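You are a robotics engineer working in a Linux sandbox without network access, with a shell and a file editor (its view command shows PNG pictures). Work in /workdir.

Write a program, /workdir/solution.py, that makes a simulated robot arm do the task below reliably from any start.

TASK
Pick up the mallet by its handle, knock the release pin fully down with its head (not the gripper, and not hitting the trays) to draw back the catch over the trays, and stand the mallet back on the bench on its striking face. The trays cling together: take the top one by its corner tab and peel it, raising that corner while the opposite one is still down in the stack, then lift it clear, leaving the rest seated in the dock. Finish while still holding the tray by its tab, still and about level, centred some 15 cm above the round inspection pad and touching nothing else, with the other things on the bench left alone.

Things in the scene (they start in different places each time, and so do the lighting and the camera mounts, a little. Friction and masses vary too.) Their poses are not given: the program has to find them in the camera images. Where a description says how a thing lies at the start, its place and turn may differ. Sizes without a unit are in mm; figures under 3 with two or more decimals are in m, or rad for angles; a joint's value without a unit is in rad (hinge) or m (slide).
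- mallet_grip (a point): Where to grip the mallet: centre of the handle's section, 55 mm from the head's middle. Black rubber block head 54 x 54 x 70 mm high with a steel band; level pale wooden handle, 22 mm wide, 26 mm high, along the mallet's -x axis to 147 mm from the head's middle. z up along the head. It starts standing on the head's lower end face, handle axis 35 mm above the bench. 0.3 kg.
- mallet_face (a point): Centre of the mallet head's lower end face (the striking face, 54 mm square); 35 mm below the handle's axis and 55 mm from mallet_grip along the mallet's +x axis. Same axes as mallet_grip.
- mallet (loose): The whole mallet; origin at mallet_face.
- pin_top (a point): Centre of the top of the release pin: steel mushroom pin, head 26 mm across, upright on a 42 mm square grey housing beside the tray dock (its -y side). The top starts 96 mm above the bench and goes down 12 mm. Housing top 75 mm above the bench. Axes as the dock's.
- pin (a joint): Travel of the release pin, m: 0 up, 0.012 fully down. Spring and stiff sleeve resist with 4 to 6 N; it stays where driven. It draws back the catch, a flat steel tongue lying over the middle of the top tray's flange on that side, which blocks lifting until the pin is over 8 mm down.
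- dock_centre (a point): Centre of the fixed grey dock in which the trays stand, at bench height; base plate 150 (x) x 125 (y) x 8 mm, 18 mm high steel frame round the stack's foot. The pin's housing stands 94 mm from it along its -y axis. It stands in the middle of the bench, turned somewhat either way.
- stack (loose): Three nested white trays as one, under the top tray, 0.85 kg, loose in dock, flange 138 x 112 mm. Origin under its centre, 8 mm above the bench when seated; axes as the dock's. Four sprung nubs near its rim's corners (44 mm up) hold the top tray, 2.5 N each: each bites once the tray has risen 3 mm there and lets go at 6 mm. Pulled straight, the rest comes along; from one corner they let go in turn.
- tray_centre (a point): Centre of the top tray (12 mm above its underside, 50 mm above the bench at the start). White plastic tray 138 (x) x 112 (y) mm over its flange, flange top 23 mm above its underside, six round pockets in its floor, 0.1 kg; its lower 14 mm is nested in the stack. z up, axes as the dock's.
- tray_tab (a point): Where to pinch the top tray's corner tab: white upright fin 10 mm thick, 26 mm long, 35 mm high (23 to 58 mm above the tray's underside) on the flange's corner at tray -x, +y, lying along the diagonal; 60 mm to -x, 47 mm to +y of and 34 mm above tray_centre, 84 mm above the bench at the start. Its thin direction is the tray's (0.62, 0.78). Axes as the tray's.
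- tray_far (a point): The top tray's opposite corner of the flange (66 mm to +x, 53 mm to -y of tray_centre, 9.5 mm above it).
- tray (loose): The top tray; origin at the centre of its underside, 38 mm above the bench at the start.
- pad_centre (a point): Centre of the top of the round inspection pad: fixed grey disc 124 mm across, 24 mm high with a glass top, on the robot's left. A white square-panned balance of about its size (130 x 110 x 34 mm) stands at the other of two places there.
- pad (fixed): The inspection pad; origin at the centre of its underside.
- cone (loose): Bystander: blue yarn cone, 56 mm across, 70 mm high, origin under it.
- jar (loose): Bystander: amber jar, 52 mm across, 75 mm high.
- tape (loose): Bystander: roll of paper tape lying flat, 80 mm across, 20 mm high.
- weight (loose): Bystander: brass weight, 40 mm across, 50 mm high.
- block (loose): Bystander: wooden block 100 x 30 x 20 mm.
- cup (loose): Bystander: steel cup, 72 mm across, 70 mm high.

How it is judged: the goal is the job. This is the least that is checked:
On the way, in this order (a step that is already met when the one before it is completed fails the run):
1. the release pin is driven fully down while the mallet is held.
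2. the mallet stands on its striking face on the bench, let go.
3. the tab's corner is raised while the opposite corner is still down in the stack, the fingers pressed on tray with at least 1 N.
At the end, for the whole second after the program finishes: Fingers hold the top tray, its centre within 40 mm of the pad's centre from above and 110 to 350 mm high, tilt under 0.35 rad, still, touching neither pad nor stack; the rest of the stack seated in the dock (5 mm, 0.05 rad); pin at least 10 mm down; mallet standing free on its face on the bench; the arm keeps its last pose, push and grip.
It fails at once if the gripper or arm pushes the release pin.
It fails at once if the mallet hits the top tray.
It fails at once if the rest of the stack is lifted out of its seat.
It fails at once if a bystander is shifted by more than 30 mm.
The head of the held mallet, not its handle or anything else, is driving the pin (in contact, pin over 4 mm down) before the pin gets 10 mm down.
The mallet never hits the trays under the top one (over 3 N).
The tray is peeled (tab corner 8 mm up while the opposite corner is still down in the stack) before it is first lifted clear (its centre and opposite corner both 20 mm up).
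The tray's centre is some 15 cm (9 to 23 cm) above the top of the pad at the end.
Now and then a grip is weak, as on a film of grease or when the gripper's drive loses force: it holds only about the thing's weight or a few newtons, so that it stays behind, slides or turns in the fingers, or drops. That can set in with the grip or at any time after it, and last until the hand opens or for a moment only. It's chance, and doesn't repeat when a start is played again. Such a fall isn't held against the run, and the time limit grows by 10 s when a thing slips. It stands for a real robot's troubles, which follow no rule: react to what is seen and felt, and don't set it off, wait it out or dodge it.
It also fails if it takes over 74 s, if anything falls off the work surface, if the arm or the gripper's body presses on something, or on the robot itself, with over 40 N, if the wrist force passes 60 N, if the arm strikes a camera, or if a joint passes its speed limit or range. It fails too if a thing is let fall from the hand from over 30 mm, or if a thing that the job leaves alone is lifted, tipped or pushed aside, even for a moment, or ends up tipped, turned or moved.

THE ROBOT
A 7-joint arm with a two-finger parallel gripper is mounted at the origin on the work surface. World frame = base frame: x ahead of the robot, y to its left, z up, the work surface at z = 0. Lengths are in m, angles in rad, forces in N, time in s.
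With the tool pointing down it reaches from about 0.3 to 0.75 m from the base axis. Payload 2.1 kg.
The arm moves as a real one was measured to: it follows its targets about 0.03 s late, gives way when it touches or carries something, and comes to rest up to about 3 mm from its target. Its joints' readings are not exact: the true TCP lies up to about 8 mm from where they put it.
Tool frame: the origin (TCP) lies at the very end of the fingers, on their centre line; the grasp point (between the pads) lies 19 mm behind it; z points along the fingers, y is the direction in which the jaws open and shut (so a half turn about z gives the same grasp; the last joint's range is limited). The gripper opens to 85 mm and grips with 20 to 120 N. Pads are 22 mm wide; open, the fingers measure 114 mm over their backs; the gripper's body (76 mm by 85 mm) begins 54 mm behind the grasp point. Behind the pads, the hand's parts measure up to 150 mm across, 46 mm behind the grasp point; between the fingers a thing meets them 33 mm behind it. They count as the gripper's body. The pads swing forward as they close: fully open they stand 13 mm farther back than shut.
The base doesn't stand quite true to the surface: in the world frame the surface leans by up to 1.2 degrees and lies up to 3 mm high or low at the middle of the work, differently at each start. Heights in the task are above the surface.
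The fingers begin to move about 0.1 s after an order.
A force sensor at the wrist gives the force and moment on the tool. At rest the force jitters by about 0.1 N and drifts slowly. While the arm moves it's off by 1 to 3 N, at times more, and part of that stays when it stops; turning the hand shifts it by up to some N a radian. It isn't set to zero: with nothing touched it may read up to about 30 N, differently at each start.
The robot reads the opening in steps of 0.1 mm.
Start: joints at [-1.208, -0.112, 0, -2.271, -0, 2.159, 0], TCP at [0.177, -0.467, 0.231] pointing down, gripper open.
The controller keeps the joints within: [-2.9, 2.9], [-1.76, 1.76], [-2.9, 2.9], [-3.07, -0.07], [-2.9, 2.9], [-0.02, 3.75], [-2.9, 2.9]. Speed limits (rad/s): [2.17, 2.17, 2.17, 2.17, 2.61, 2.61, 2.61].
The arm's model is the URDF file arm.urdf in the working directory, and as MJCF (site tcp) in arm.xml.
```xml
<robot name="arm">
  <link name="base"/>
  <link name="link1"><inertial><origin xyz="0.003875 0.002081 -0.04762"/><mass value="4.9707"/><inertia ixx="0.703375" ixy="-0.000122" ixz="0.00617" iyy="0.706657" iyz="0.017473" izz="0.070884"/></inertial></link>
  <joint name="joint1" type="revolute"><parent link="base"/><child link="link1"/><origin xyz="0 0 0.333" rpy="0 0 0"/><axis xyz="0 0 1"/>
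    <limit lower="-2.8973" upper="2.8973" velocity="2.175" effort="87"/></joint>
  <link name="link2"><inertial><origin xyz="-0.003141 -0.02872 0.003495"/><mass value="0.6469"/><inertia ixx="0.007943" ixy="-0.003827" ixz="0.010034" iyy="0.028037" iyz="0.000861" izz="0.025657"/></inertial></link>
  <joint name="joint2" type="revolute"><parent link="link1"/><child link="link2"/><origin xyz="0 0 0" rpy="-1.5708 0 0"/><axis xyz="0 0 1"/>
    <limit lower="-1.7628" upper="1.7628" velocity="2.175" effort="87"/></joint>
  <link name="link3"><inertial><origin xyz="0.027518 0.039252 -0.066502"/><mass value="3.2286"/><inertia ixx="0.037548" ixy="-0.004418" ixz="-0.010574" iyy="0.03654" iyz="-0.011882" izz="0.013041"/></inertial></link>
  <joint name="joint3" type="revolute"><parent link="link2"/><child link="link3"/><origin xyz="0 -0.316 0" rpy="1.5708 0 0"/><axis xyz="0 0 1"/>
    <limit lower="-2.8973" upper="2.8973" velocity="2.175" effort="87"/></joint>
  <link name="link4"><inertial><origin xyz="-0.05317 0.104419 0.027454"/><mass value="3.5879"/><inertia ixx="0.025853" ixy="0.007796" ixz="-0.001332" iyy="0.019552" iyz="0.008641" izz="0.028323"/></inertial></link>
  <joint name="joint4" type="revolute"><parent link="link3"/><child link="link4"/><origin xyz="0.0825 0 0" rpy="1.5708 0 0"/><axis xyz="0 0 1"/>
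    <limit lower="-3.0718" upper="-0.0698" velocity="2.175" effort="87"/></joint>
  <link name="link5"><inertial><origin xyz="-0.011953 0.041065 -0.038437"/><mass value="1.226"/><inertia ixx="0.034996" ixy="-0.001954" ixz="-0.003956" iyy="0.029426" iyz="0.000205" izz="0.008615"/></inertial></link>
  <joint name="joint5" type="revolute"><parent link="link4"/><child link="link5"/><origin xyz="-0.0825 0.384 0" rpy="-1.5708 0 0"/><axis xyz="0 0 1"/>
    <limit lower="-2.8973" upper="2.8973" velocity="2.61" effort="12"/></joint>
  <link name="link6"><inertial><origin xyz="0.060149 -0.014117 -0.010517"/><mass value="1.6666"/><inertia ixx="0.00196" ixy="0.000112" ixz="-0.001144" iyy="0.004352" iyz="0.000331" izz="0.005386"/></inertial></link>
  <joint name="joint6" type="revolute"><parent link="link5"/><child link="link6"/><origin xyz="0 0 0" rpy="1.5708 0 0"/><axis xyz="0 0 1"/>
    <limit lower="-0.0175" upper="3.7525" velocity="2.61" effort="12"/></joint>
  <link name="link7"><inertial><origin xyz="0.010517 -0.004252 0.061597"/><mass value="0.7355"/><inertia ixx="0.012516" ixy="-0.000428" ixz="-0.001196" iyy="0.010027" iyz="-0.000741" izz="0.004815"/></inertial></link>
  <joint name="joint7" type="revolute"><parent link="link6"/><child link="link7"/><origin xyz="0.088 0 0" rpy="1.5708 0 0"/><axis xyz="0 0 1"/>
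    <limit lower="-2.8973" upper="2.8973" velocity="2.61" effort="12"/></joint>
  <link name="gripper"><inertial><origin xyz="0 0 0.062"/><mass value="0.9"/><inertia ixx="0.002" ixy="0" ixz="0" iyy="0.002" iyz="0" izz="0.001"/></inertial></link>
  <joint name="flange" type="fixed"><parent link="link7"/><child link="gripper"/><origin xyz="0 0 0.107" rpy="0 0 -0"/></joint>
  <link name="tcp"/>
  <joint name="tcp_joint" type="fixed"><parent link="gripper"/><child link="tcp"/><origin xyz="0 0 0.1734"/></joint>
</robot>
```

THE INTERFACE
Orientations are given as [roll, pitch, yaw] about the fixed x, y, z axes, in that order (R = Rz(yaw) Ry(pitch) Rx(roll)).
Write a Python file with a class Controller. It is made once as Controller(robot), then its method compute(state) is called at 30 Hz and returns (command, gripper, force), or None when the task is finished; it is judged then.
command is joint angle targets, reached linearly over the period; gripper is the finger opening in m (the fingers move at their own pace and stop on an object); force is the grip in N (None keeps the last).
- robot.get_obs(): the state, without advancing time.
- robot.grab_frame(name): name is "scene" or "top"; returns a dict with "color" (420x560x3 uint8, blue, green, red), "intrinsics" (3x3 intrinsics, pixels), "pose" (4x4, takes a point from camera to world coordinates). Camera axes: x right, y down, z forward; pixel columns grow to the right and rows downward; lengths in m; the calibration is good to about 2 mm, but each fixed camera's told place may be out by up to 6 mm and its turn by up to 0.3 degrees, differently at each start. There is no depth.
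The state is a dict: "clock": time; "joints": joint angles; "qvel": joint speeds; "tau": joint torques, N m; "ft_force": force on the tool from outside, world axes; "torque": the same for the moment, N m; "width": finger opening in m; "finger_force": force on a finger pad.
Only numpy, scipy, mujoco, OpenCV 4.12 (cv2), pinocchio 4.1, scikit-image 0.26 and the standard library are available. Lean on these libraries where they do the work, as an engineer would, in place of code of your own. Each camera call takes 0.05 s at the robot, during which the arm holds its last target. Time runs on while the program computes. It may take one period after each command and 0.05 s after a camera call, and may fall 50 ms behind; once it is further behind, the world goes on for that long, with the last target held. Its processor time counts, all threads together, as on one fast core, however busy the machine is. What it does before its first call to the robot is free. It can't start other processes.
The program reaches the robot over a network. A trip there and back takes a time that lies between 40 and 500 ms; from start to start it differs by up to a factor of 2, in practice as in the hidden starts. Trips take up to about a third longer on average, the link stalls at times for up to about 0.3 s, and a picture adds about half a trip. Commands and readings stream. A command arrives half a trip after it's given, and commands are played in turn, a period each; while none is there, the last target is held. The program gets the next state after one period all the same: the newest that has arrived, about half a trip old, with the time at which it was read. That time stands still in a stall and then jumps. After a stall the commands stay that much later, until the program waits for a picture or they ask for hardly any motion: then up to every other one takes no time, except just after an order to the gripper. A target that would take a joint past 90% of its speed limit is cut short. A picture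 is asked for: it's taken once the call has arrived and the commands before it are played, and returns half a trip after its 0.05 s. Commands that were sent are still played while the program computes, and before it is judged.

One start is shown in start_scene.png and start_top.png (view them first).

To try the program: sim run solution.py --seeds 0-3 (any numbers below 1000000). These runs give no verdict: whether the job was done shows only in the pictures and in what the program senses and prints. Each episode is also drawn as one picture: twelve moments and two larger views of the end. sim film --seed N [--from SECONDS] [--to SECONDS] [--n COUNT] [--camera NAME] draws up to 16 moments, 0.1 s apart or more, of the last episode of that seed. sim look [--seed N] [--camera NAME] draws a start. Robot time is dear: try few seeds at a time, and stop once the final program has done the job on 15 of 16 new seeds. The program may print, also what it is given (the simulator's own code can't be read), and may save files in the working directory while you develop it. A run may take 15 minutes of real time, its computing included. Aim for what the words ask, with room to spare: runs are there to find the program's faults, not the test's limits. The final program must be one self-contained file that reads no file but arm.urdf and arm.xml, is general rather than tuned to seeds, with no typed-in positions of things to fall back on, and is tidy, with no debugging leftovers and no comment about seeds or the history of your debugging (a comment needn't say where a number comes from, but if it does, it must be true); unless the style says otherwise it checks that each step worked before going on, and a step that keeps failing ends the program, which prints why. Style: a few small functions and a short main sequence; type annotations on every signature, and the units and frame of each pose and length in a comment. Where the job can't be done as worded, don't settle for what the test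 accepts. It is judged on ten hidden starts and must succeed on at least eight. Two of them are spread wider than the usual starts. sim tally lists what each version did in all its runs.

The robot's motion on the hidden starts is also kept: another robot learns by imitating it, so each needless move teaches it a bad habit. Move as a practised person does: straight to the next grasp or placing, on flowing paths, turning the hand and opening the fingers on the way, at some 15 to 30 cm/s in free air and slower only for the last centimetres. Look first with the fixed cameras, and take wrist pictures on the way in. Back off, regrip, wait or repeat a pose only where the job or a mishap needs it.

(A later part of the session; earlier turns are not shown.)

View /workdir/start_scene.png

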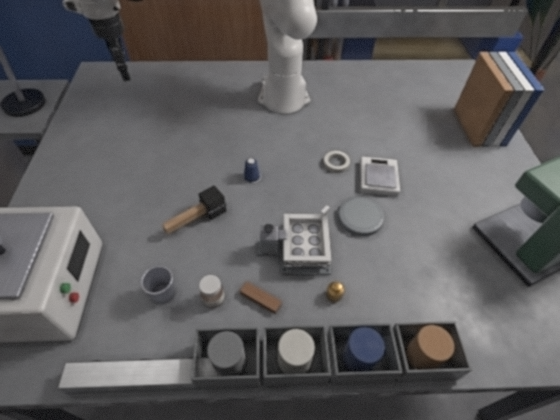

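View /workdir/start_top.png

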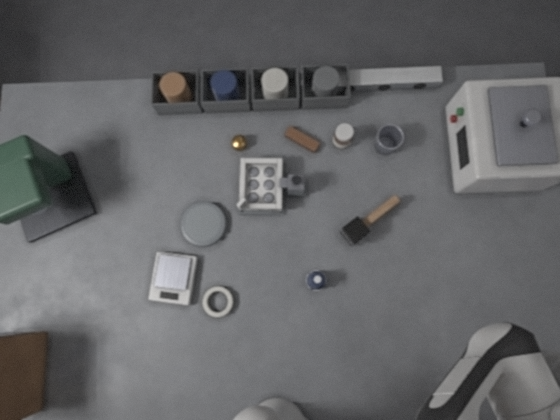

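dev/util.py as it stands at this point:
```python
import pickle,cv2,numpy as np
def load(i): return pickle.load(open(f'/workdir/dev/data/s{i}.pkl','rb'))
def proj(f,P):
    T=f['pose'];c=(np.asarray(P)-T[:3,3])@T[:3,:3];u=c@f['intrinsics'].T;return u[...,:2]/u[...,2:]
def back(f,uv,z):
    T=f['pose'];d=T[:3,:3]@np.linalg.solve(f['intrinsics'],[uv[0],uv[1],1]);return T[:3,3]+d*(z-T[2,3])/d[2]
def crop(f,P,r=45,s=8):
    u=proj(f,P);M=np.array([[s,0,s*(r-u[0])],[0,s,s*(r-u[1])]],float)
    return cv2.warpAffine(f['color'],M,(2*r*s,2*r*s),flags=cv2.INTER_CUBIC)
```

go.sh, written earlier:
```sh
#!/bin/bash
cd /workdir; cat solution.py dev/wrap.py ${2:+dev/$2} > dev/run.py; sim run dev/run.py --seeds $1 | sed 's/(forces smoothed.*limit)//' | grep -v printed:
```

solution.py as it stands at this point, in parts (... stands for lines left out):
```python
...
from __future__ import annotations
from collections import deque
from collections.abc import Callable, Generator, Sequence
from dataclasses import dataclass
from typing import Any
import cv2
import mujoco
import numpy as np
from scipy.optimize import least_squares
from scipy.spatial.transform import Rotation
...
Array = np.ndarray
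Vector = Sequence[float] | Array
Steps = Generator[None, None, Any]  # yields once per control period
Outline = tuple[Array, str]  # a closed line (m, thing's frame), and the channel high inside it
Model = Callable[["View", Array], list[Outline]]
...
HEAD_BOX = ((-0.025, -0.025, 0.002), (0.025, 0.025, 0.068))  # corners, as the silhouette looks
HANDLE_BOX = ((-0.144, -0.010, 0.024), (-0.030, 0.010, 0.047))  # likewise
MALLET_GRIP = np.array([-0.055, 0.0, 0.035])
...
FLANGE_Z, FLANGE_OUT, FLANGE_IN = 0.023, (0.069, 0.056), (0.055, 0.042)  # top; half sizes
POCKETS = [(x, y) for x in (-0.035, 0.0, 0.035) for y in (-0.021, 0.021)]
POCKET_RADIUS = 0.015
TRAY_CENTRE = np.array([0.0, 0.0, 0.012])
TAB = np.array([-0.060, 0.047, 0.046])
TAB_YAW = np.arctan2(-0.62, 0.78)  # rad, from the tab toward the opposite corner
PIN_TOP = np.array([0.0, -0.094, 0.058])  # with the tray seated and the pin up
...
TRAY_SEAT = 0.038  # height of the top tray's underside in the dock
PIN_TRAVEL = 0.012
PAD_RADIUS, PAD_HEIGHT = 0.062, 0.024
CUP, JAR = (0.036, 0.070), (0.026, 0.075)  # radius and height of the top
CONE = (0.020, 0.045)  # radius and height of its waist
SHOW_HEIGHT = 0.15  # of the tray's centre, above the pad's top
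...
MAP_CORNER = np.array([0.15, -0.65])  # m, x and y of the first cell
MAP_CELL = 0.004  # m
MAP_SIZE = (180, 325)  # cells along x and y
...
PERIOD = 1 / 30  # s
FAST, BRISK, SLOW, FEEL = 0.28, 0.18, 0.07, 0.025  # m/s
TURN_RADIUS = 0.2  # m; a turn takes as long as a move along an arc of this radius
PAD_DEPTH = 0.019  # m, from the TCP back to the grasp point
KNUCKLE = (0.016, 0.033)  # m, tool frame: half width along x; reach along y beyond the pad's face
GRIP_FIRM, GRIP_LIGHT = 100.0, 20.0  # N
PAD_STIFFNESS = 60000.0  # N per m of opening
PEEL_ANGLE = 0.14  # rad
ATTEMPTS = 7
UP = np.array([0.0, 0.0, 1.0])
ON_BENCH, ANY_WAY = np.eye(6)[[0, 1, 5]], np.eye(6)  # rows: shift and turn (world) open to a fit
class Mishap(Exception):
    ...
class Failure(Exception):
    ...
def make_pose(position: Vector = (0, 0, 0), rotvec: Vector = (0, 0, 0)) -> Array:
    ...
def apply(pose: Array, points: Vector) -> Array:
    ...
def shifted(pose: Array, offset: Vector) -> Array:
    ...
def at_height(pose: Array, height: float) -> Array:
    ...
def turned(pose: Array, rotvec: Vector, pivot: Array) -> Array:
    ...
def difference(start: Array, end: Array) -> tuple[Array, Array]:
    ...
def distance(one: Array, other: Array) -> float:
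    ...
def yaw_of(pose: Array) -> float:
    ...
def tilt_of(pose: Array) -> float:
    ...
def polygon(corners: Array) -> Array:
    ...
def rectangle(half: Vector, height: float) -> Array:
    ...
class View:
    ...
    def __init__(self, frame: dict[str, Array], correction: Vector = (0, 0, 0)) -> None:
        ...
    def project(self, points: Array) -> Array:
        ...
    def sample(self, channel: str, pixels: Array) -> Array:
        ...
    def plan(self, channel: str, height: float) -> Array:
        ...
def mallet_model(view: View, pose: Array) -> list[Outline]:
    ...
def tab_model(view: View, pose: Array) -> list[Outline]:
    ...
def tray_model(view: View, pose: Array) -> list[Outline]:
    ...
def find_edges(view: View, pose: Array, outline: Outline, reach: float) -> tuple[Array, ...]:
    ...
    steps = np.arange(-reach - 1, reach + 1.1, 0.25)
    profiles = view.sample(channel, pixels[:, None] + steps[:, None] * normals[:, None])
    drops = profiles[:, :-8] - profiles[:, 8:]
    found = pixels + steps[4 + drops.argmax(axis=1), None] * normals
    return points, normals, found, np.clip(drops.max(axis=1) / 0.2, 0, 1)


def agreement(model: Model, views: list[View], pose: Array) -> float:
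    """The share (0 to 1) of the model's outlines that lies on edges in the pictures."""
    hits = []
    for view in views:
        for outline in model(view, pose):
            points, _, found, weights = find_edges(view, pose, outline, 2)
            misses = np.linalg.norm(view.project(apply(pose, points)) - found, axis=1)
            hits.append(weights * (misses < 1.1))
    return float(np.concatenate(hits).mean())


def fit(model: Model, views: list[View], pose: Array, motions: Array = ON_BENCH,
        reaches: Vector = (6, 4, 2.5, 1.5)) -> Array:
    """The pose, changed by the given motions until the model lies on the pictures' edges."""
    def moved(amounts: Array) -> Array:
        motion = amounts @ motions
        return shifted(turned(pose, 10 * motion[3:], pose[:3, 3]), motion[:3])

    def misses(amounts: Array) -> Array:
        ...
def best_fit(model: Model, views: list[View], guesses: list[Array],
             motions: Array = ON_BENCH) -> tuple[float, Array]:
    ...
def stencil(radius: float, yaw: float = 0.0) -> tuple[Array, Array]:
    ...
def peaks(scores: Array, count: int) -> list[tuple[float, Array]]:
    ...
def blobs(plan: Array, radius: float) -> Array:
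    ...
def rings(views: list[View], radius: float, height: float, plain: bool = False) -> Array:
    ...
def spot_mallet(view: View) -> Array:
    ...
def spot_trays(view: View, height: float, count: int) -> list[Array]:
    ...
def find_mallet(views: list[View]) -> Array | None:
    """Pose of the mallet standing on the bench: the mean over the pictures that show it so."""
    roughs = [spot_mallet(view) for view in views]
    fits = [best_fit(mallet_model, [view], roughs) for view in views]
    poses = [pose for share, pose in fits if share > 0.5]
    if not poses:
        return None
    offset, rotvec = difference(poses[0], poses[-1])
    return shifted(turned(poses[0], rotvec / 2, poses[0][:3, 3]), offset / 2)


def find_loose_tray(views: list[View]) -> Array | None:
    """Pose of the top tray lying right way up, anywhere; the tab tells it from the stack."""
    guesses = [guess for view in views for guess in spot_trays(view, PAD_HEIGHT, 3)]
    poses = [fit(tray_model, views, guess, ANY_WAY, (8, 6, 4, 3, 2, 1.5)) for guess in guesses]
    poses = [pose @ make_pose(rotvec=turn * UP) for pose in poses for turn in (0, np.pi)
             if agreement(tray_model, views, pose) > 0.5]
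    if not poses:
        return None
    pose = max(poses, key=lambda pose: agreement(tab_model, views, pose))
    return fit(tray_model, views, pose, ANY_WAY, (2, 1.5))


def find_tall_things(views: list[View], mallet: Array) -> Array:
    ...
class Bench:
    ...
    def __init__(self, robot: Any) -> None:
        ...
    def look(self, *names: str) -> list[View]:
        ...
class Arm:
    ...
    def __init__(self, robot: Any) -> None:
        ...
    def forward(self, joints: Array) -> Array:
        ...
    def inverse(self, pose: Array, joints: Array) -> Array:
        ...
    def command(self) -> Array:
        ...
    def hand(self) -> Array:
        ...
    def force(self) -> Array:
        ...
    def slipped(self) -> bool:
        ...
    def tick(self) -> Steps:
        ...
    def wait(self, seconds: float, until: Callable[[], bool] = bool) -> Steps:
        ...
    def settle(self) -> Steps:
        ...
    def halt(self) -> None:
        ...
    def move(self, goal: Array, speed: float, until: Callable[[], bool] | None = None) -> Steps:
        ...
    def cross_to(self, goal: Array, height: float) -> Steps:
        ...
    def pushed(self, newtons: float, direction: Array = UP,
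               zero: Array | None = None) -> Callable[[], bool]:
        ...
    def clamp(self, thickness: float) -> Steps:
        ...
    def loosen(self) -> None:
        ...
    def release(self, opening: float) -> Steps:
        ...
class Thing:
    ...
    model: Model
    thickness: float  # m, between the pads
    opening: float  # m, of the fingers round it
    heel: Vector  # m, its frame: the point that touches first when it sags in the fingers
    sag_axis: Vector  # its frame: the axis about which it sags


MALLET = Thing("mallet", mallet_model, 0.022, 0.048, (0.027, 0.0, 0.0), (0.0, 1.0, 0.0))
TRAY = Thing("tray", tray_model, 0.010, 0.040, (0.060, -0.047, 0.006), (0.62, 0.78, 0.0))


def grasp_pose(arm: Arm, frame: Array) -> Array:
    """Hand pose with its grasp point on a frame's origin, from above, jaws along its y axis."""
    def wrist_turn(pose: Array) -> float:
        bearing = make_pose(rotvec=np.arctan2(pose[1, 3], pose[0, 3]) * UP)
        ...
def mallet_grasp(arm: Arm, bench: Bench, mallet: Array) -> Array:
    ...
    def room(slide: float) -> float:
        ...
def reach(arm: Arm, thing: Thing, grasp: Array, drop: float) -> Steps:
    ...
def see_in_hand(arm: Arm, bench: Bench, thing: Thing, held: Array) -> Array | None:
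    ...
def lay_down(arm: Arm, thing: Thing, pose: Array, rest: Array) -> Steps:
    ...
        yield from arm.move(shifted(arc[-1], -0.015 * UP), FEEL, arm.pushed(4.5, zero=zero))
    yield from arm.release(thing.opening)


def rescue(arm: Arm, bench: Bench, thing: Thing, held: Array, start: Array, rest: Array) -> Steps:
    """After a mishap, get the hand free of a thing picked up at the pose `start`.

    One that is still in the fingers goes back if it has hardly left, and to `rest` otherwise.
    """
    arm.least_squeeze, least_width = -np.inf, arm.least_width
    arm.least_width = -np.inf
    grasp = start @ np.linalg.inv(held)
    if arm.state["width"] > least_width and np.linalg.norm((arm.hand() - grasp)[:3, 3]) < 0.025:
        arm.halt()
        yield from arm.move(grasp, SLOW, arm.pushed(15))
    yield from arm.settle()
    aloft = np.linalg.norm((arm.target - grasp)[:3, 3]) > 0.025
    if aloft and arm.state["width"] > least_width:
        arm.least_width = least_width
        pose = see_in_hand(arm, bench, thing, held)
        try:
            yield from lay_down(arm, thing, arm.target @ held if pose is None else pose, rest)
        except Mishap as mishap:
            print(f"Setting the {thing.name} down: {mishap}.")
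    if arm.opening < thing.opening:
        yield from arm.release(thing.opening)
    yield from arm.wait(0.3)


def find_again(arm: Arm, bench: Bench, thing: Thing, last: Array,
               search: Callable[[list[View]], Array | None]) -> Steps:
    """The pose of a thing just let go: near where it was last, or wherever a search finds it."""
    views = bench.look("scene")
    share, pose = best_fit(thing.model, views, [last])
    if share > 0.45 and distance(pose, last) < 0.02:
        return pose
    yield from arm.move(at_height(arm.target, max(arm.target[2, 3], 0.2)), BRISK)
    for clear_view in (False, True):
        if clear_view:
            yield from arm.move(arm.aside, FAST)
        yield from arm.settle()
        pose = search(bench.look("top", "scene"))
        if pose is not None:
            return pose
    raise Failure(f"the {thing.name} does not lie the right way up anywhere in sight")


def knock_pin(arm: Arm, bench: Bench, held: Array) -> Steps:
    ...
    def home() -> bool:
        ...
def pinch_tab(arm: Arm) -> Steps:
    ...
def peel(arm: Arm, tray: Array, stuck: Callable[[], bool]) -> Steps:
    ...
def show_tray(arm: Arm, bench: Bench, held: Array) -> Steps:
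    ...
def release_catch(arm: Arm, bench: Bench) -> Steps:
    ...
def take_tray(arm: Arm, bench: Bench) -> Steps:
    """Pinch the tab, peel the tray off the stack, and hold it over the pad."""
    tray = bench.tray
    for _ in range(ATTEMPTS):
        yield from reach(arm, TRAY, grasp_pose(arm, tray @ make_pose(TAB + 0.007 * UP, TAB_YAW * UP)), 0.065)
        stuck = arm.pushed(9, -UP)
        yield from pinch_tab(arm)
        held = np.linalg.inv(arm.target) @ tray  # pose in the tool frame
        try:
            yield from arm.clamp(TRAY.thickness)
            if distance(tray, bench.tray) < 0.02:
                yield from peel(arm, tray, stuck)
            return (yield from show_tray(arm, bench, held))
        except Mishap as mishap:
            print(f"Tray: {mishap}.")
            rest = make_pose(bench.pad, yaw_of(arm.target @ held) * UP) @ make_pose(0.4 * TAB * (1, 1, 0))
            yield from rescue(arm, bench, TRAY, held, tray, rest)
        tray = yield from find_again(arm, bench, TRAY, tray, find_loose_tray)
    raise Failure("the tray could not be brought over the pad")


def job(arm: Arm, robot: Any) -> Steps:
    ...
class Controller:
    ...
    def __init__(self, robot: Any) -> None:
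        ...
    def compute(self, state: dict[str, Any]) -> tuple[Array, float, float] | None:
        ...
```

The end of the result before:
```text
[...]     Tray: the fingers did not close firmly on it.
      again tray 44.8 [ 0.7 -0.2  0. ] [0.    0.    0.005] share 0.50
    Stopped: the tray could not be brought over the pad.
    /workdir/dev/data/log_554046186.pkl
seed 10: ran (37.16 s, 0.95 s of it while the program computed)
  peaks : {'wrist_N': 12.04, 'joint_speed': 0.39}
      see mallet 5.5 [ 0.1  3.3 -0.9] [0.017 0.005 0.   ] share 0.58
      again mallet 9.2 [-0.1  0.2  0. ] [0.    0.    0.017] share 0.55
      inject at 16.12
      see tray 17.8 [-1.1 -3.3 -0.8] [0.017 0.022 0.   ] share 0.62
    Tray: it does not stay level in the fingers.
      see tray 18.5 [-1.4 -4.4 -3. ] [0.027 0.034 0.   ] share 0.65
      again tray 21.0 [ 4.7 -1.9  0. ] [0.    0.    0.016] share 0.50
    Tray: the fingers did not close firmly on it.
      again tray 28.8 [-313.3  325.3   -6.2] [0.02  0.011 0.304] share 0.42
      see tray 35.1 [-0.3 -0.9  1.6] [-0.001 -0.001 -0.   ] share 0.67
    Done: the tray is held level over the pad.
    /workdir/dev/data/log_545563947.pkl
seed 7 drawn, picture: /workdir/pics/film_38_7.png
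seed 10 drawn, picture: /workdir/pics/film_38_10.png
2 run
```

```bash
cd /workdir/dev; cat > p5.py <<'E'
import sys,pickle,os,glob;sys.path.insert(0,'..')
from solution import *
os.chdir('..')
class R:
    def __init__(s,fr): s.it=iter(fr)
    def grab_frame(s,n): return next(s.it)
for n in (554046186,545563947,346298885,270057583,111546313):
    L,fr=pickle.load(open(f'dev/data/log_{n}.pkl','rb'));b=Bench(R(fr));o=''
    for f in fr[2:]:
        if f['name']=='scene':
            v=[View(f,b.corrections['scene'])];s,p=best_fit(tray_model,v,[b.tray]);o+=' t%.0f z%.2f: %.2f/%.2f'%(f['t'],f['hand'][2,3],s,agreement(tab_model,v,p))
    print(o);print([round(l['finger_force']) for l in L if l['tag']=='lay_down'][-3:])
E
python p5.py
```

```text
 t6 z0.16: 0.82/0.98 t10 z0.02: 0.87/0.95 t18 z0.20: 0.49/0.03 t19 z0.20: 0.50/0.03 t22 z0.04: 0.49/0.03 t28 z0.07: 0.49/0.14 t31 z0.07: 0.52/0.14 t35 z0.07: 0.52/0.09 t38 z0.07: 0.49/0.09 t42 z0.07: 0.49/0.08 t45 z0.07: 0.50/0.14 t46 z0.07: 0.53/0.23
[7, 7, 7]
 t6 z0.16: 0.86/0.95 t9 z0.02: 0.93/0.95 t18 z0.20: 0.51/0.08 t19 z0.20: 0.51/0.05 t21 z0.04: 0.50/0.04 t28 z0.07: 0.43/0.11 t29 z0.20: 0.50/0.05 t35 z0.20: 0.51/0.09 t36 z0.20: 0.51/0.08
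[6, 6, 6]
 t6 z0.16: 0.83/0.99 t10 z0.02: 0.86/0.92 t16 z0.07: 0.80/0.37 t20 z0.07: 0.89/0.94 t23 z0.07: 0.82/0.76 t28 z0.20: 0.50/0.01 t29 z0.20: 0.52/0.06 t31 z0.05: 0.52/0.07 t32 z0.05: 0.51/0.04
[34, 34, 34]
 t6 z0.16: 0.84/1.00 t10 z0.02: 0.92/0.95 t17 z0.07: 0.87/0.78 t22 z0.07: 0.82/0.56 t28 z0.20: 0.50/0.03 t29 z0.20: 0.50/0.03
[42, 42, 42]
 t6 z0.16: 0.84/1.00 t10 z0.02: 0.89/1.00 t16 z0.07: 0.73/0.07 t22 z0.20: 0.51/0.15 t23 z0.20: 0.51/0.06
[98, 98, 98]
```

```bash
cd /workdir; python - <<'E'
s=open('solution.py').read()
s=s.replace('''    model: Model
''','''    model: Model
    sure: float  # the model's agreement above which it is this thing, and no look-alike
''').replace('mallet_model, 0.022','mallet_model, 0.42, 0.022').replace('tray_model, 0.010','tray_model, 0.62, 0.010').replace('share > 0.45 and distance','share > thing.sure and distance')
s=s.replace('''    if not poses:
        return None
    pose = max(poses, key=lambda pose: agreement(tab_model, views, pose))
    return fit(tray_model, views, pose, ANY_WAY, (2, 1.5))
''','''    tabs = [agreement(tab_model, views, pose) for pose in poses]
    if max(tabs, default=0) < 0.45:
        return None
    return fit(tray_model, views, poses[np.argmax(tabs)], ANY_WAY, (2, 1.5))
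''')
s=s.replace('''goes back if it has hardly left, and to `rest` otherwise.
''','''goes back if it has hardly left, and to `rest` otherwise.
    Returns the pose at which it should now be.
''').replace('''if pose is None else pose, rest)
''','''if pose is None else pose, rest)
            start = rest
''').replace('''    yield from arm.wait(0.3)
''','''    yield from arm.wait(0.3)
    return start
''').replace("            yield from rescue(arm, bench, TRAY","            tray = yield from rescue(arm, bench, TRAY")
open('solution.py','w').write(s)
E
cd dev; . mk.sh; mk injA.py knock_pin 0.9 99 0.02195 False; ./go.sh 6,8,9 injA.py;  mk injB.py show_tray 0.6 99 0.00997 False; ./go.sh 7,10 injB.py
```

```text
seed 6: ran (26.96 s, 0.38 s of it while the program computed)
  peaks : {'wrist_N': 22.42, 'joint_speed': 0.61}
      inject at 4.86
    Mallet: the grip went weak.
      see mallet 5.7 [-0.   0.2 -2. ] [-0.007 -0.003 -0.   ] share 0.59
      again mallet 8.8 [-4.3 -0.5  0. ] [ 0.     0.    -0.006] share 0.54
      see mallet 11.4 [8.7 2.7 5.2] [ 0.023  0.011 -0.   ] share 0.58
      again mallet 16.0 [-1.5  0.5  0. ] [0.    0.    0.014] share 0.53
      see tray 24.6 [-1.2 -2.7  2.9] [0.005 0.007 0.   ] share 0.70
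    Done: the tray is held level over the pad.
    /workdir/dev/data/log_644367122.pkl
seed 8: ran (28.56 s, 0.38 s of it while the program computed)
  peaks : {'wrist_N': 19.5, 'joint_speed': 0.46}
      inject at 4.81
    Mallet: the grip went weak.
      see mallet None
    Setting the mallet down: it slid out of the fingers.
      again mallet 8.2 [-15.  -18.2   0. ] [0.    0.    0.108] share 0.77
      see mallet 13.4 [-0.3 -3.7 -1.8] [-0.076  0.023 -0.   ] share 0.72
      again mallet 17.6 [-4.2 -2.1  0. ] [0.    0.    0.003] share 0.60
      see tray 26.1 [-1.8 -4.5 -7.9] [ 0.006  0.007 -0.   ] share 0.79
    Done: the tray is held level over the pad.
    /workdir/dev/data/log_651839744.pkl
seed 9: ran (12.02 s, 0.58 s of it while the program computed)
  peaks : {'wrist_N': 5.53, 'joint_speed': 0.32}
      inject at 4.68
    Mallet: the grip went weak.
      see mallet None
    Setting the mallet down: it slid out of the fingers.
    Stopped: the mallet does not lie the right way up anywhere in sight.
    /workdir/dev/data/log_619850778.pkl
seed 6 drawn, picture: /workdir/pics/film_41_6.png
seed 8 drawn, picture: /workdir/pics/film_41_8.png
seed 9 drawn, picture: /workdir/pics/film_41_9.png
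3 run
seed 7: ran (29.2 s, 0.58 s of it while the program computed)
  peaks : {'wrist_N': 56.94, 'joint_speed': 0.34}
      see mallet 5.7 [-0.3 -2.  -1.9] [-0.018 -0.004 -0.   ] share 0.61
      again mallet 9.4 [-3.5  1.2  0. ] [0.    0.    0.013] share 0.66
      inject at 16.69
      see tray 17.8 [ 2.8  7.1 -3.2] [0.189 0.238 0.   ] share 0.62
    Tray: it does not stay level in the fingers.
      see tray 18.6 [ 2.7  6.7 -5.4] [0.191 0.24  0.   ] share 0.64
      again tray 21.8 [-122.9   72.7  -20. ] [0.038 0.004 0.049] share 0.20
      see tray 27.0 [ 1.1  2.6 -3.6] [-0.002 -0.002 -0.   ] share 0.84
    Done: the tray is held level over the pad.
    /workdir/dev/data/log_704750768.pkl
seed 10: ran (32.18 s, 0.76 s of it while the program computed)
  peaks : {'wrist_N': 12.05, 'joint_speed': 0.48}
      see mallet 5.5 [ 0.1  3.3 -0.9] [0.018 0.005 0.   ] share 0.58
      again mallet 9.2 [-0.   0.2  0. ] [0.    0.    0.015] share 0.56
      inject at 16.12
      see tray 17.8 [-31.9  32.4 -13.9] [0.589 0.741 0.   ] share 0.40
    Tray: it does not stay level in the fingers.
      see tray 18.6 [-55.9  40.5 -62.6] [0.619 0.778 0.   ] share 0.50
      again tray 25.7 [-42.6  27.9   0.5] [-0.094 -0.173  0.009] share 0.28
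      see tray 30.1 [-0.5 -1.4 -0. ] [-0.003 -0.004  0.   ] share 0.65
    Done: the tray is held level over the pad.
    /workdir/dev/data/log_712737015.pkl
seed 7 drawn, picture: /workdir/pics/film_43_7.png
seed 10 drawn, picture: /workdir/pics/film_43_10.png
2 run
```

```bash
cd /workdir/dev; python plot.py data/log_704750768.pkl 16 27 z.png; cd ..; sim film --seed 9 --from 4.8 --to 6.3 --n 16; sim film --seed 7 --from 18.5 --to 26 --n 16; sim film --seed 10 --from 16.5 --to 21 --n 16
```

View /workdir/dev/z.png

View /workdir/pics/film_41_9.png

```text
picture: /workdir/pics/part_1_9.png
picture: /workdir/pics/part_2_7.png
picture: /workdir/pics/part_3_10.png
```

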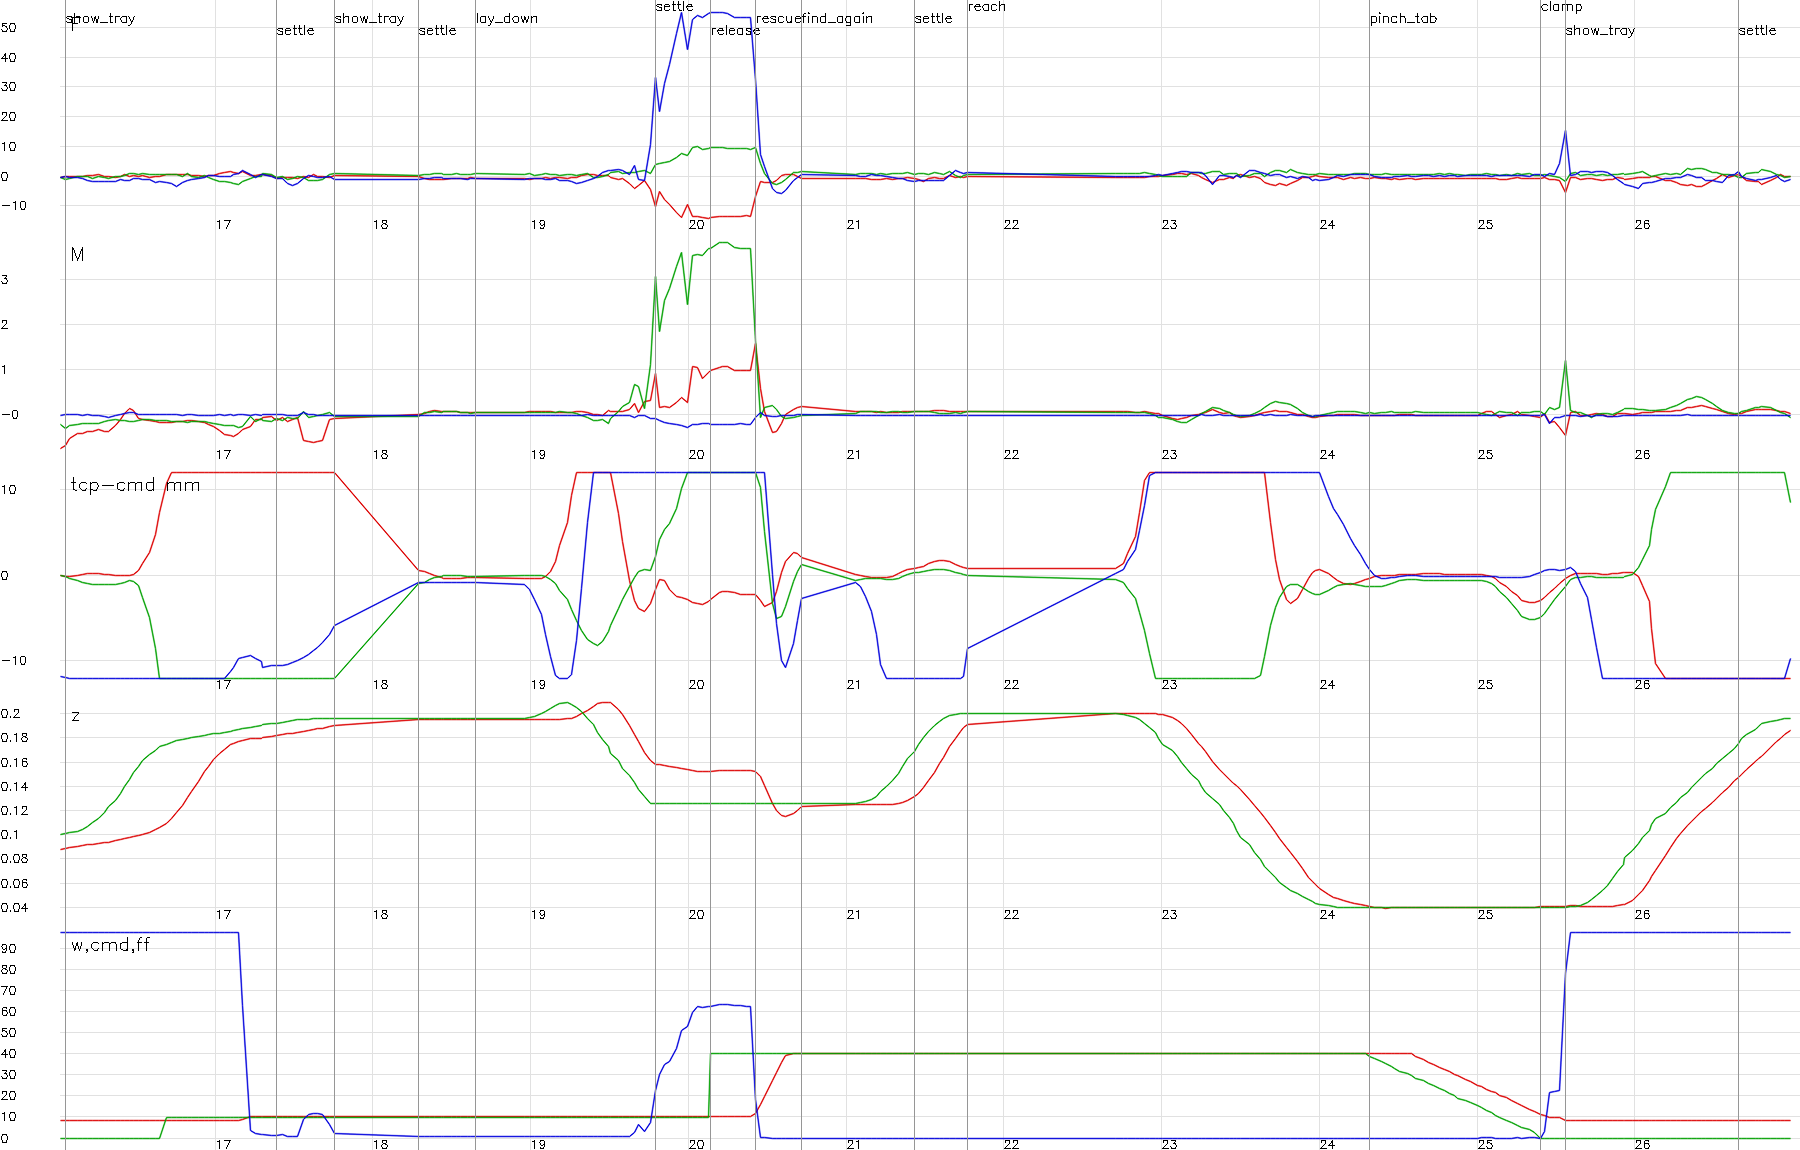

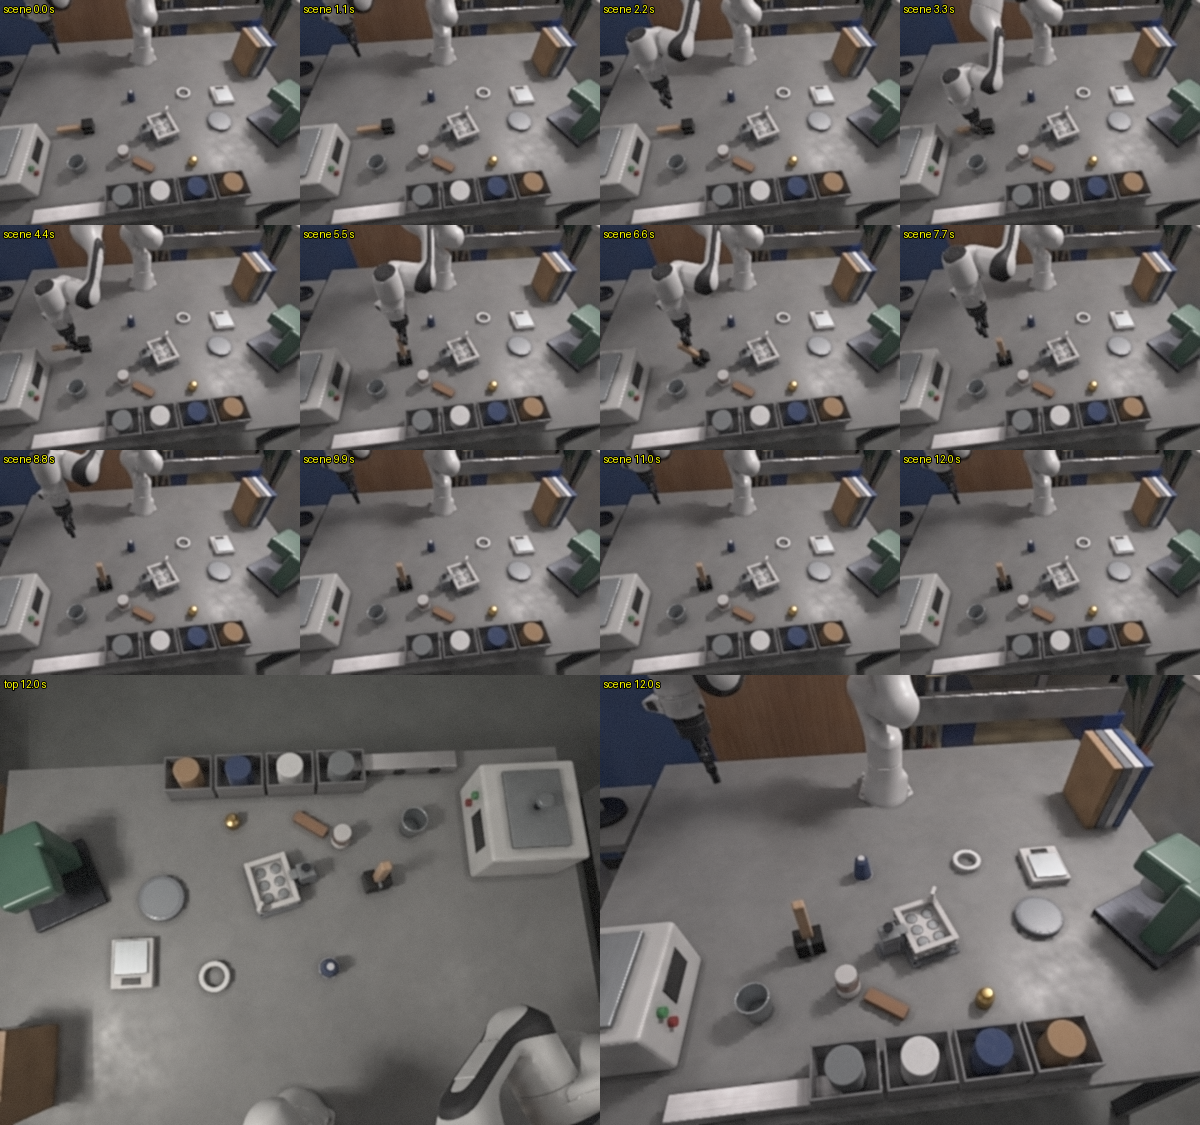

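View /workdir/pics/part_1_9.png

```bash
cd /workdir/dev; python - <<'E'
from util import *
rows=[]
for n,ts in ((704750768,(17,19.5)),(712737015,(17,19.5)),(619850778,(5,6.5)),(651839744,(5,6.5))):
    L,fr=pickle.load(open(f'data/log_{n}.pkl','rb'))
    F=[f for f in fr if f['t']>ts[0] and f['name']=='scene'][:3];print([f['t'] for f in F])
    rows.append(np.vstack([crop(f,f['hand'][:3,3]-[0,0,.03],60,4) for f in F]))
cv2.imwrite('z.png',np.hstack(rows))
E
```

View /workdir/dev/z.png

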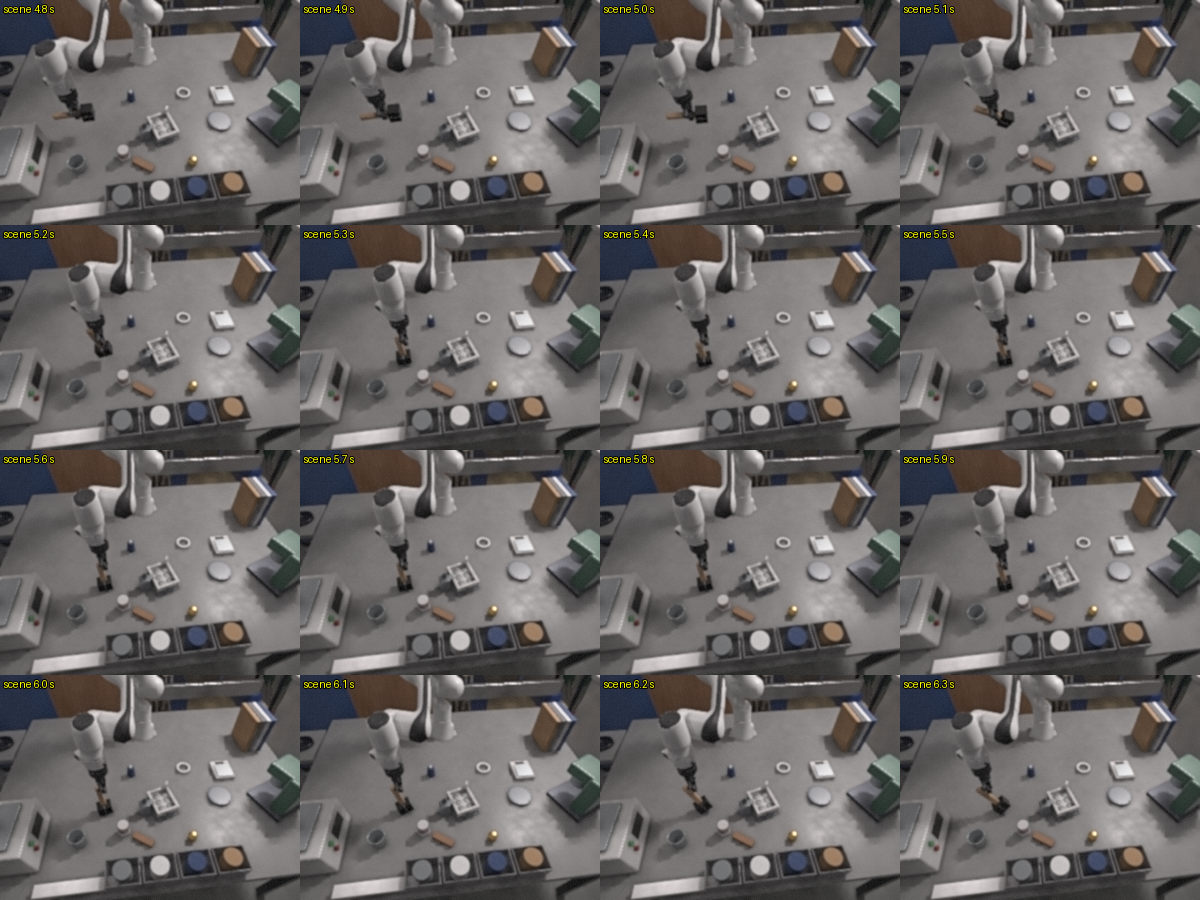

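```text
[18.2583, 18.9333, 21.025]
[18.15, 18.85, 24.5333]
[5.4833, 6.7417, 7.85]
[6.1583, 7.55, 8.7417]
```

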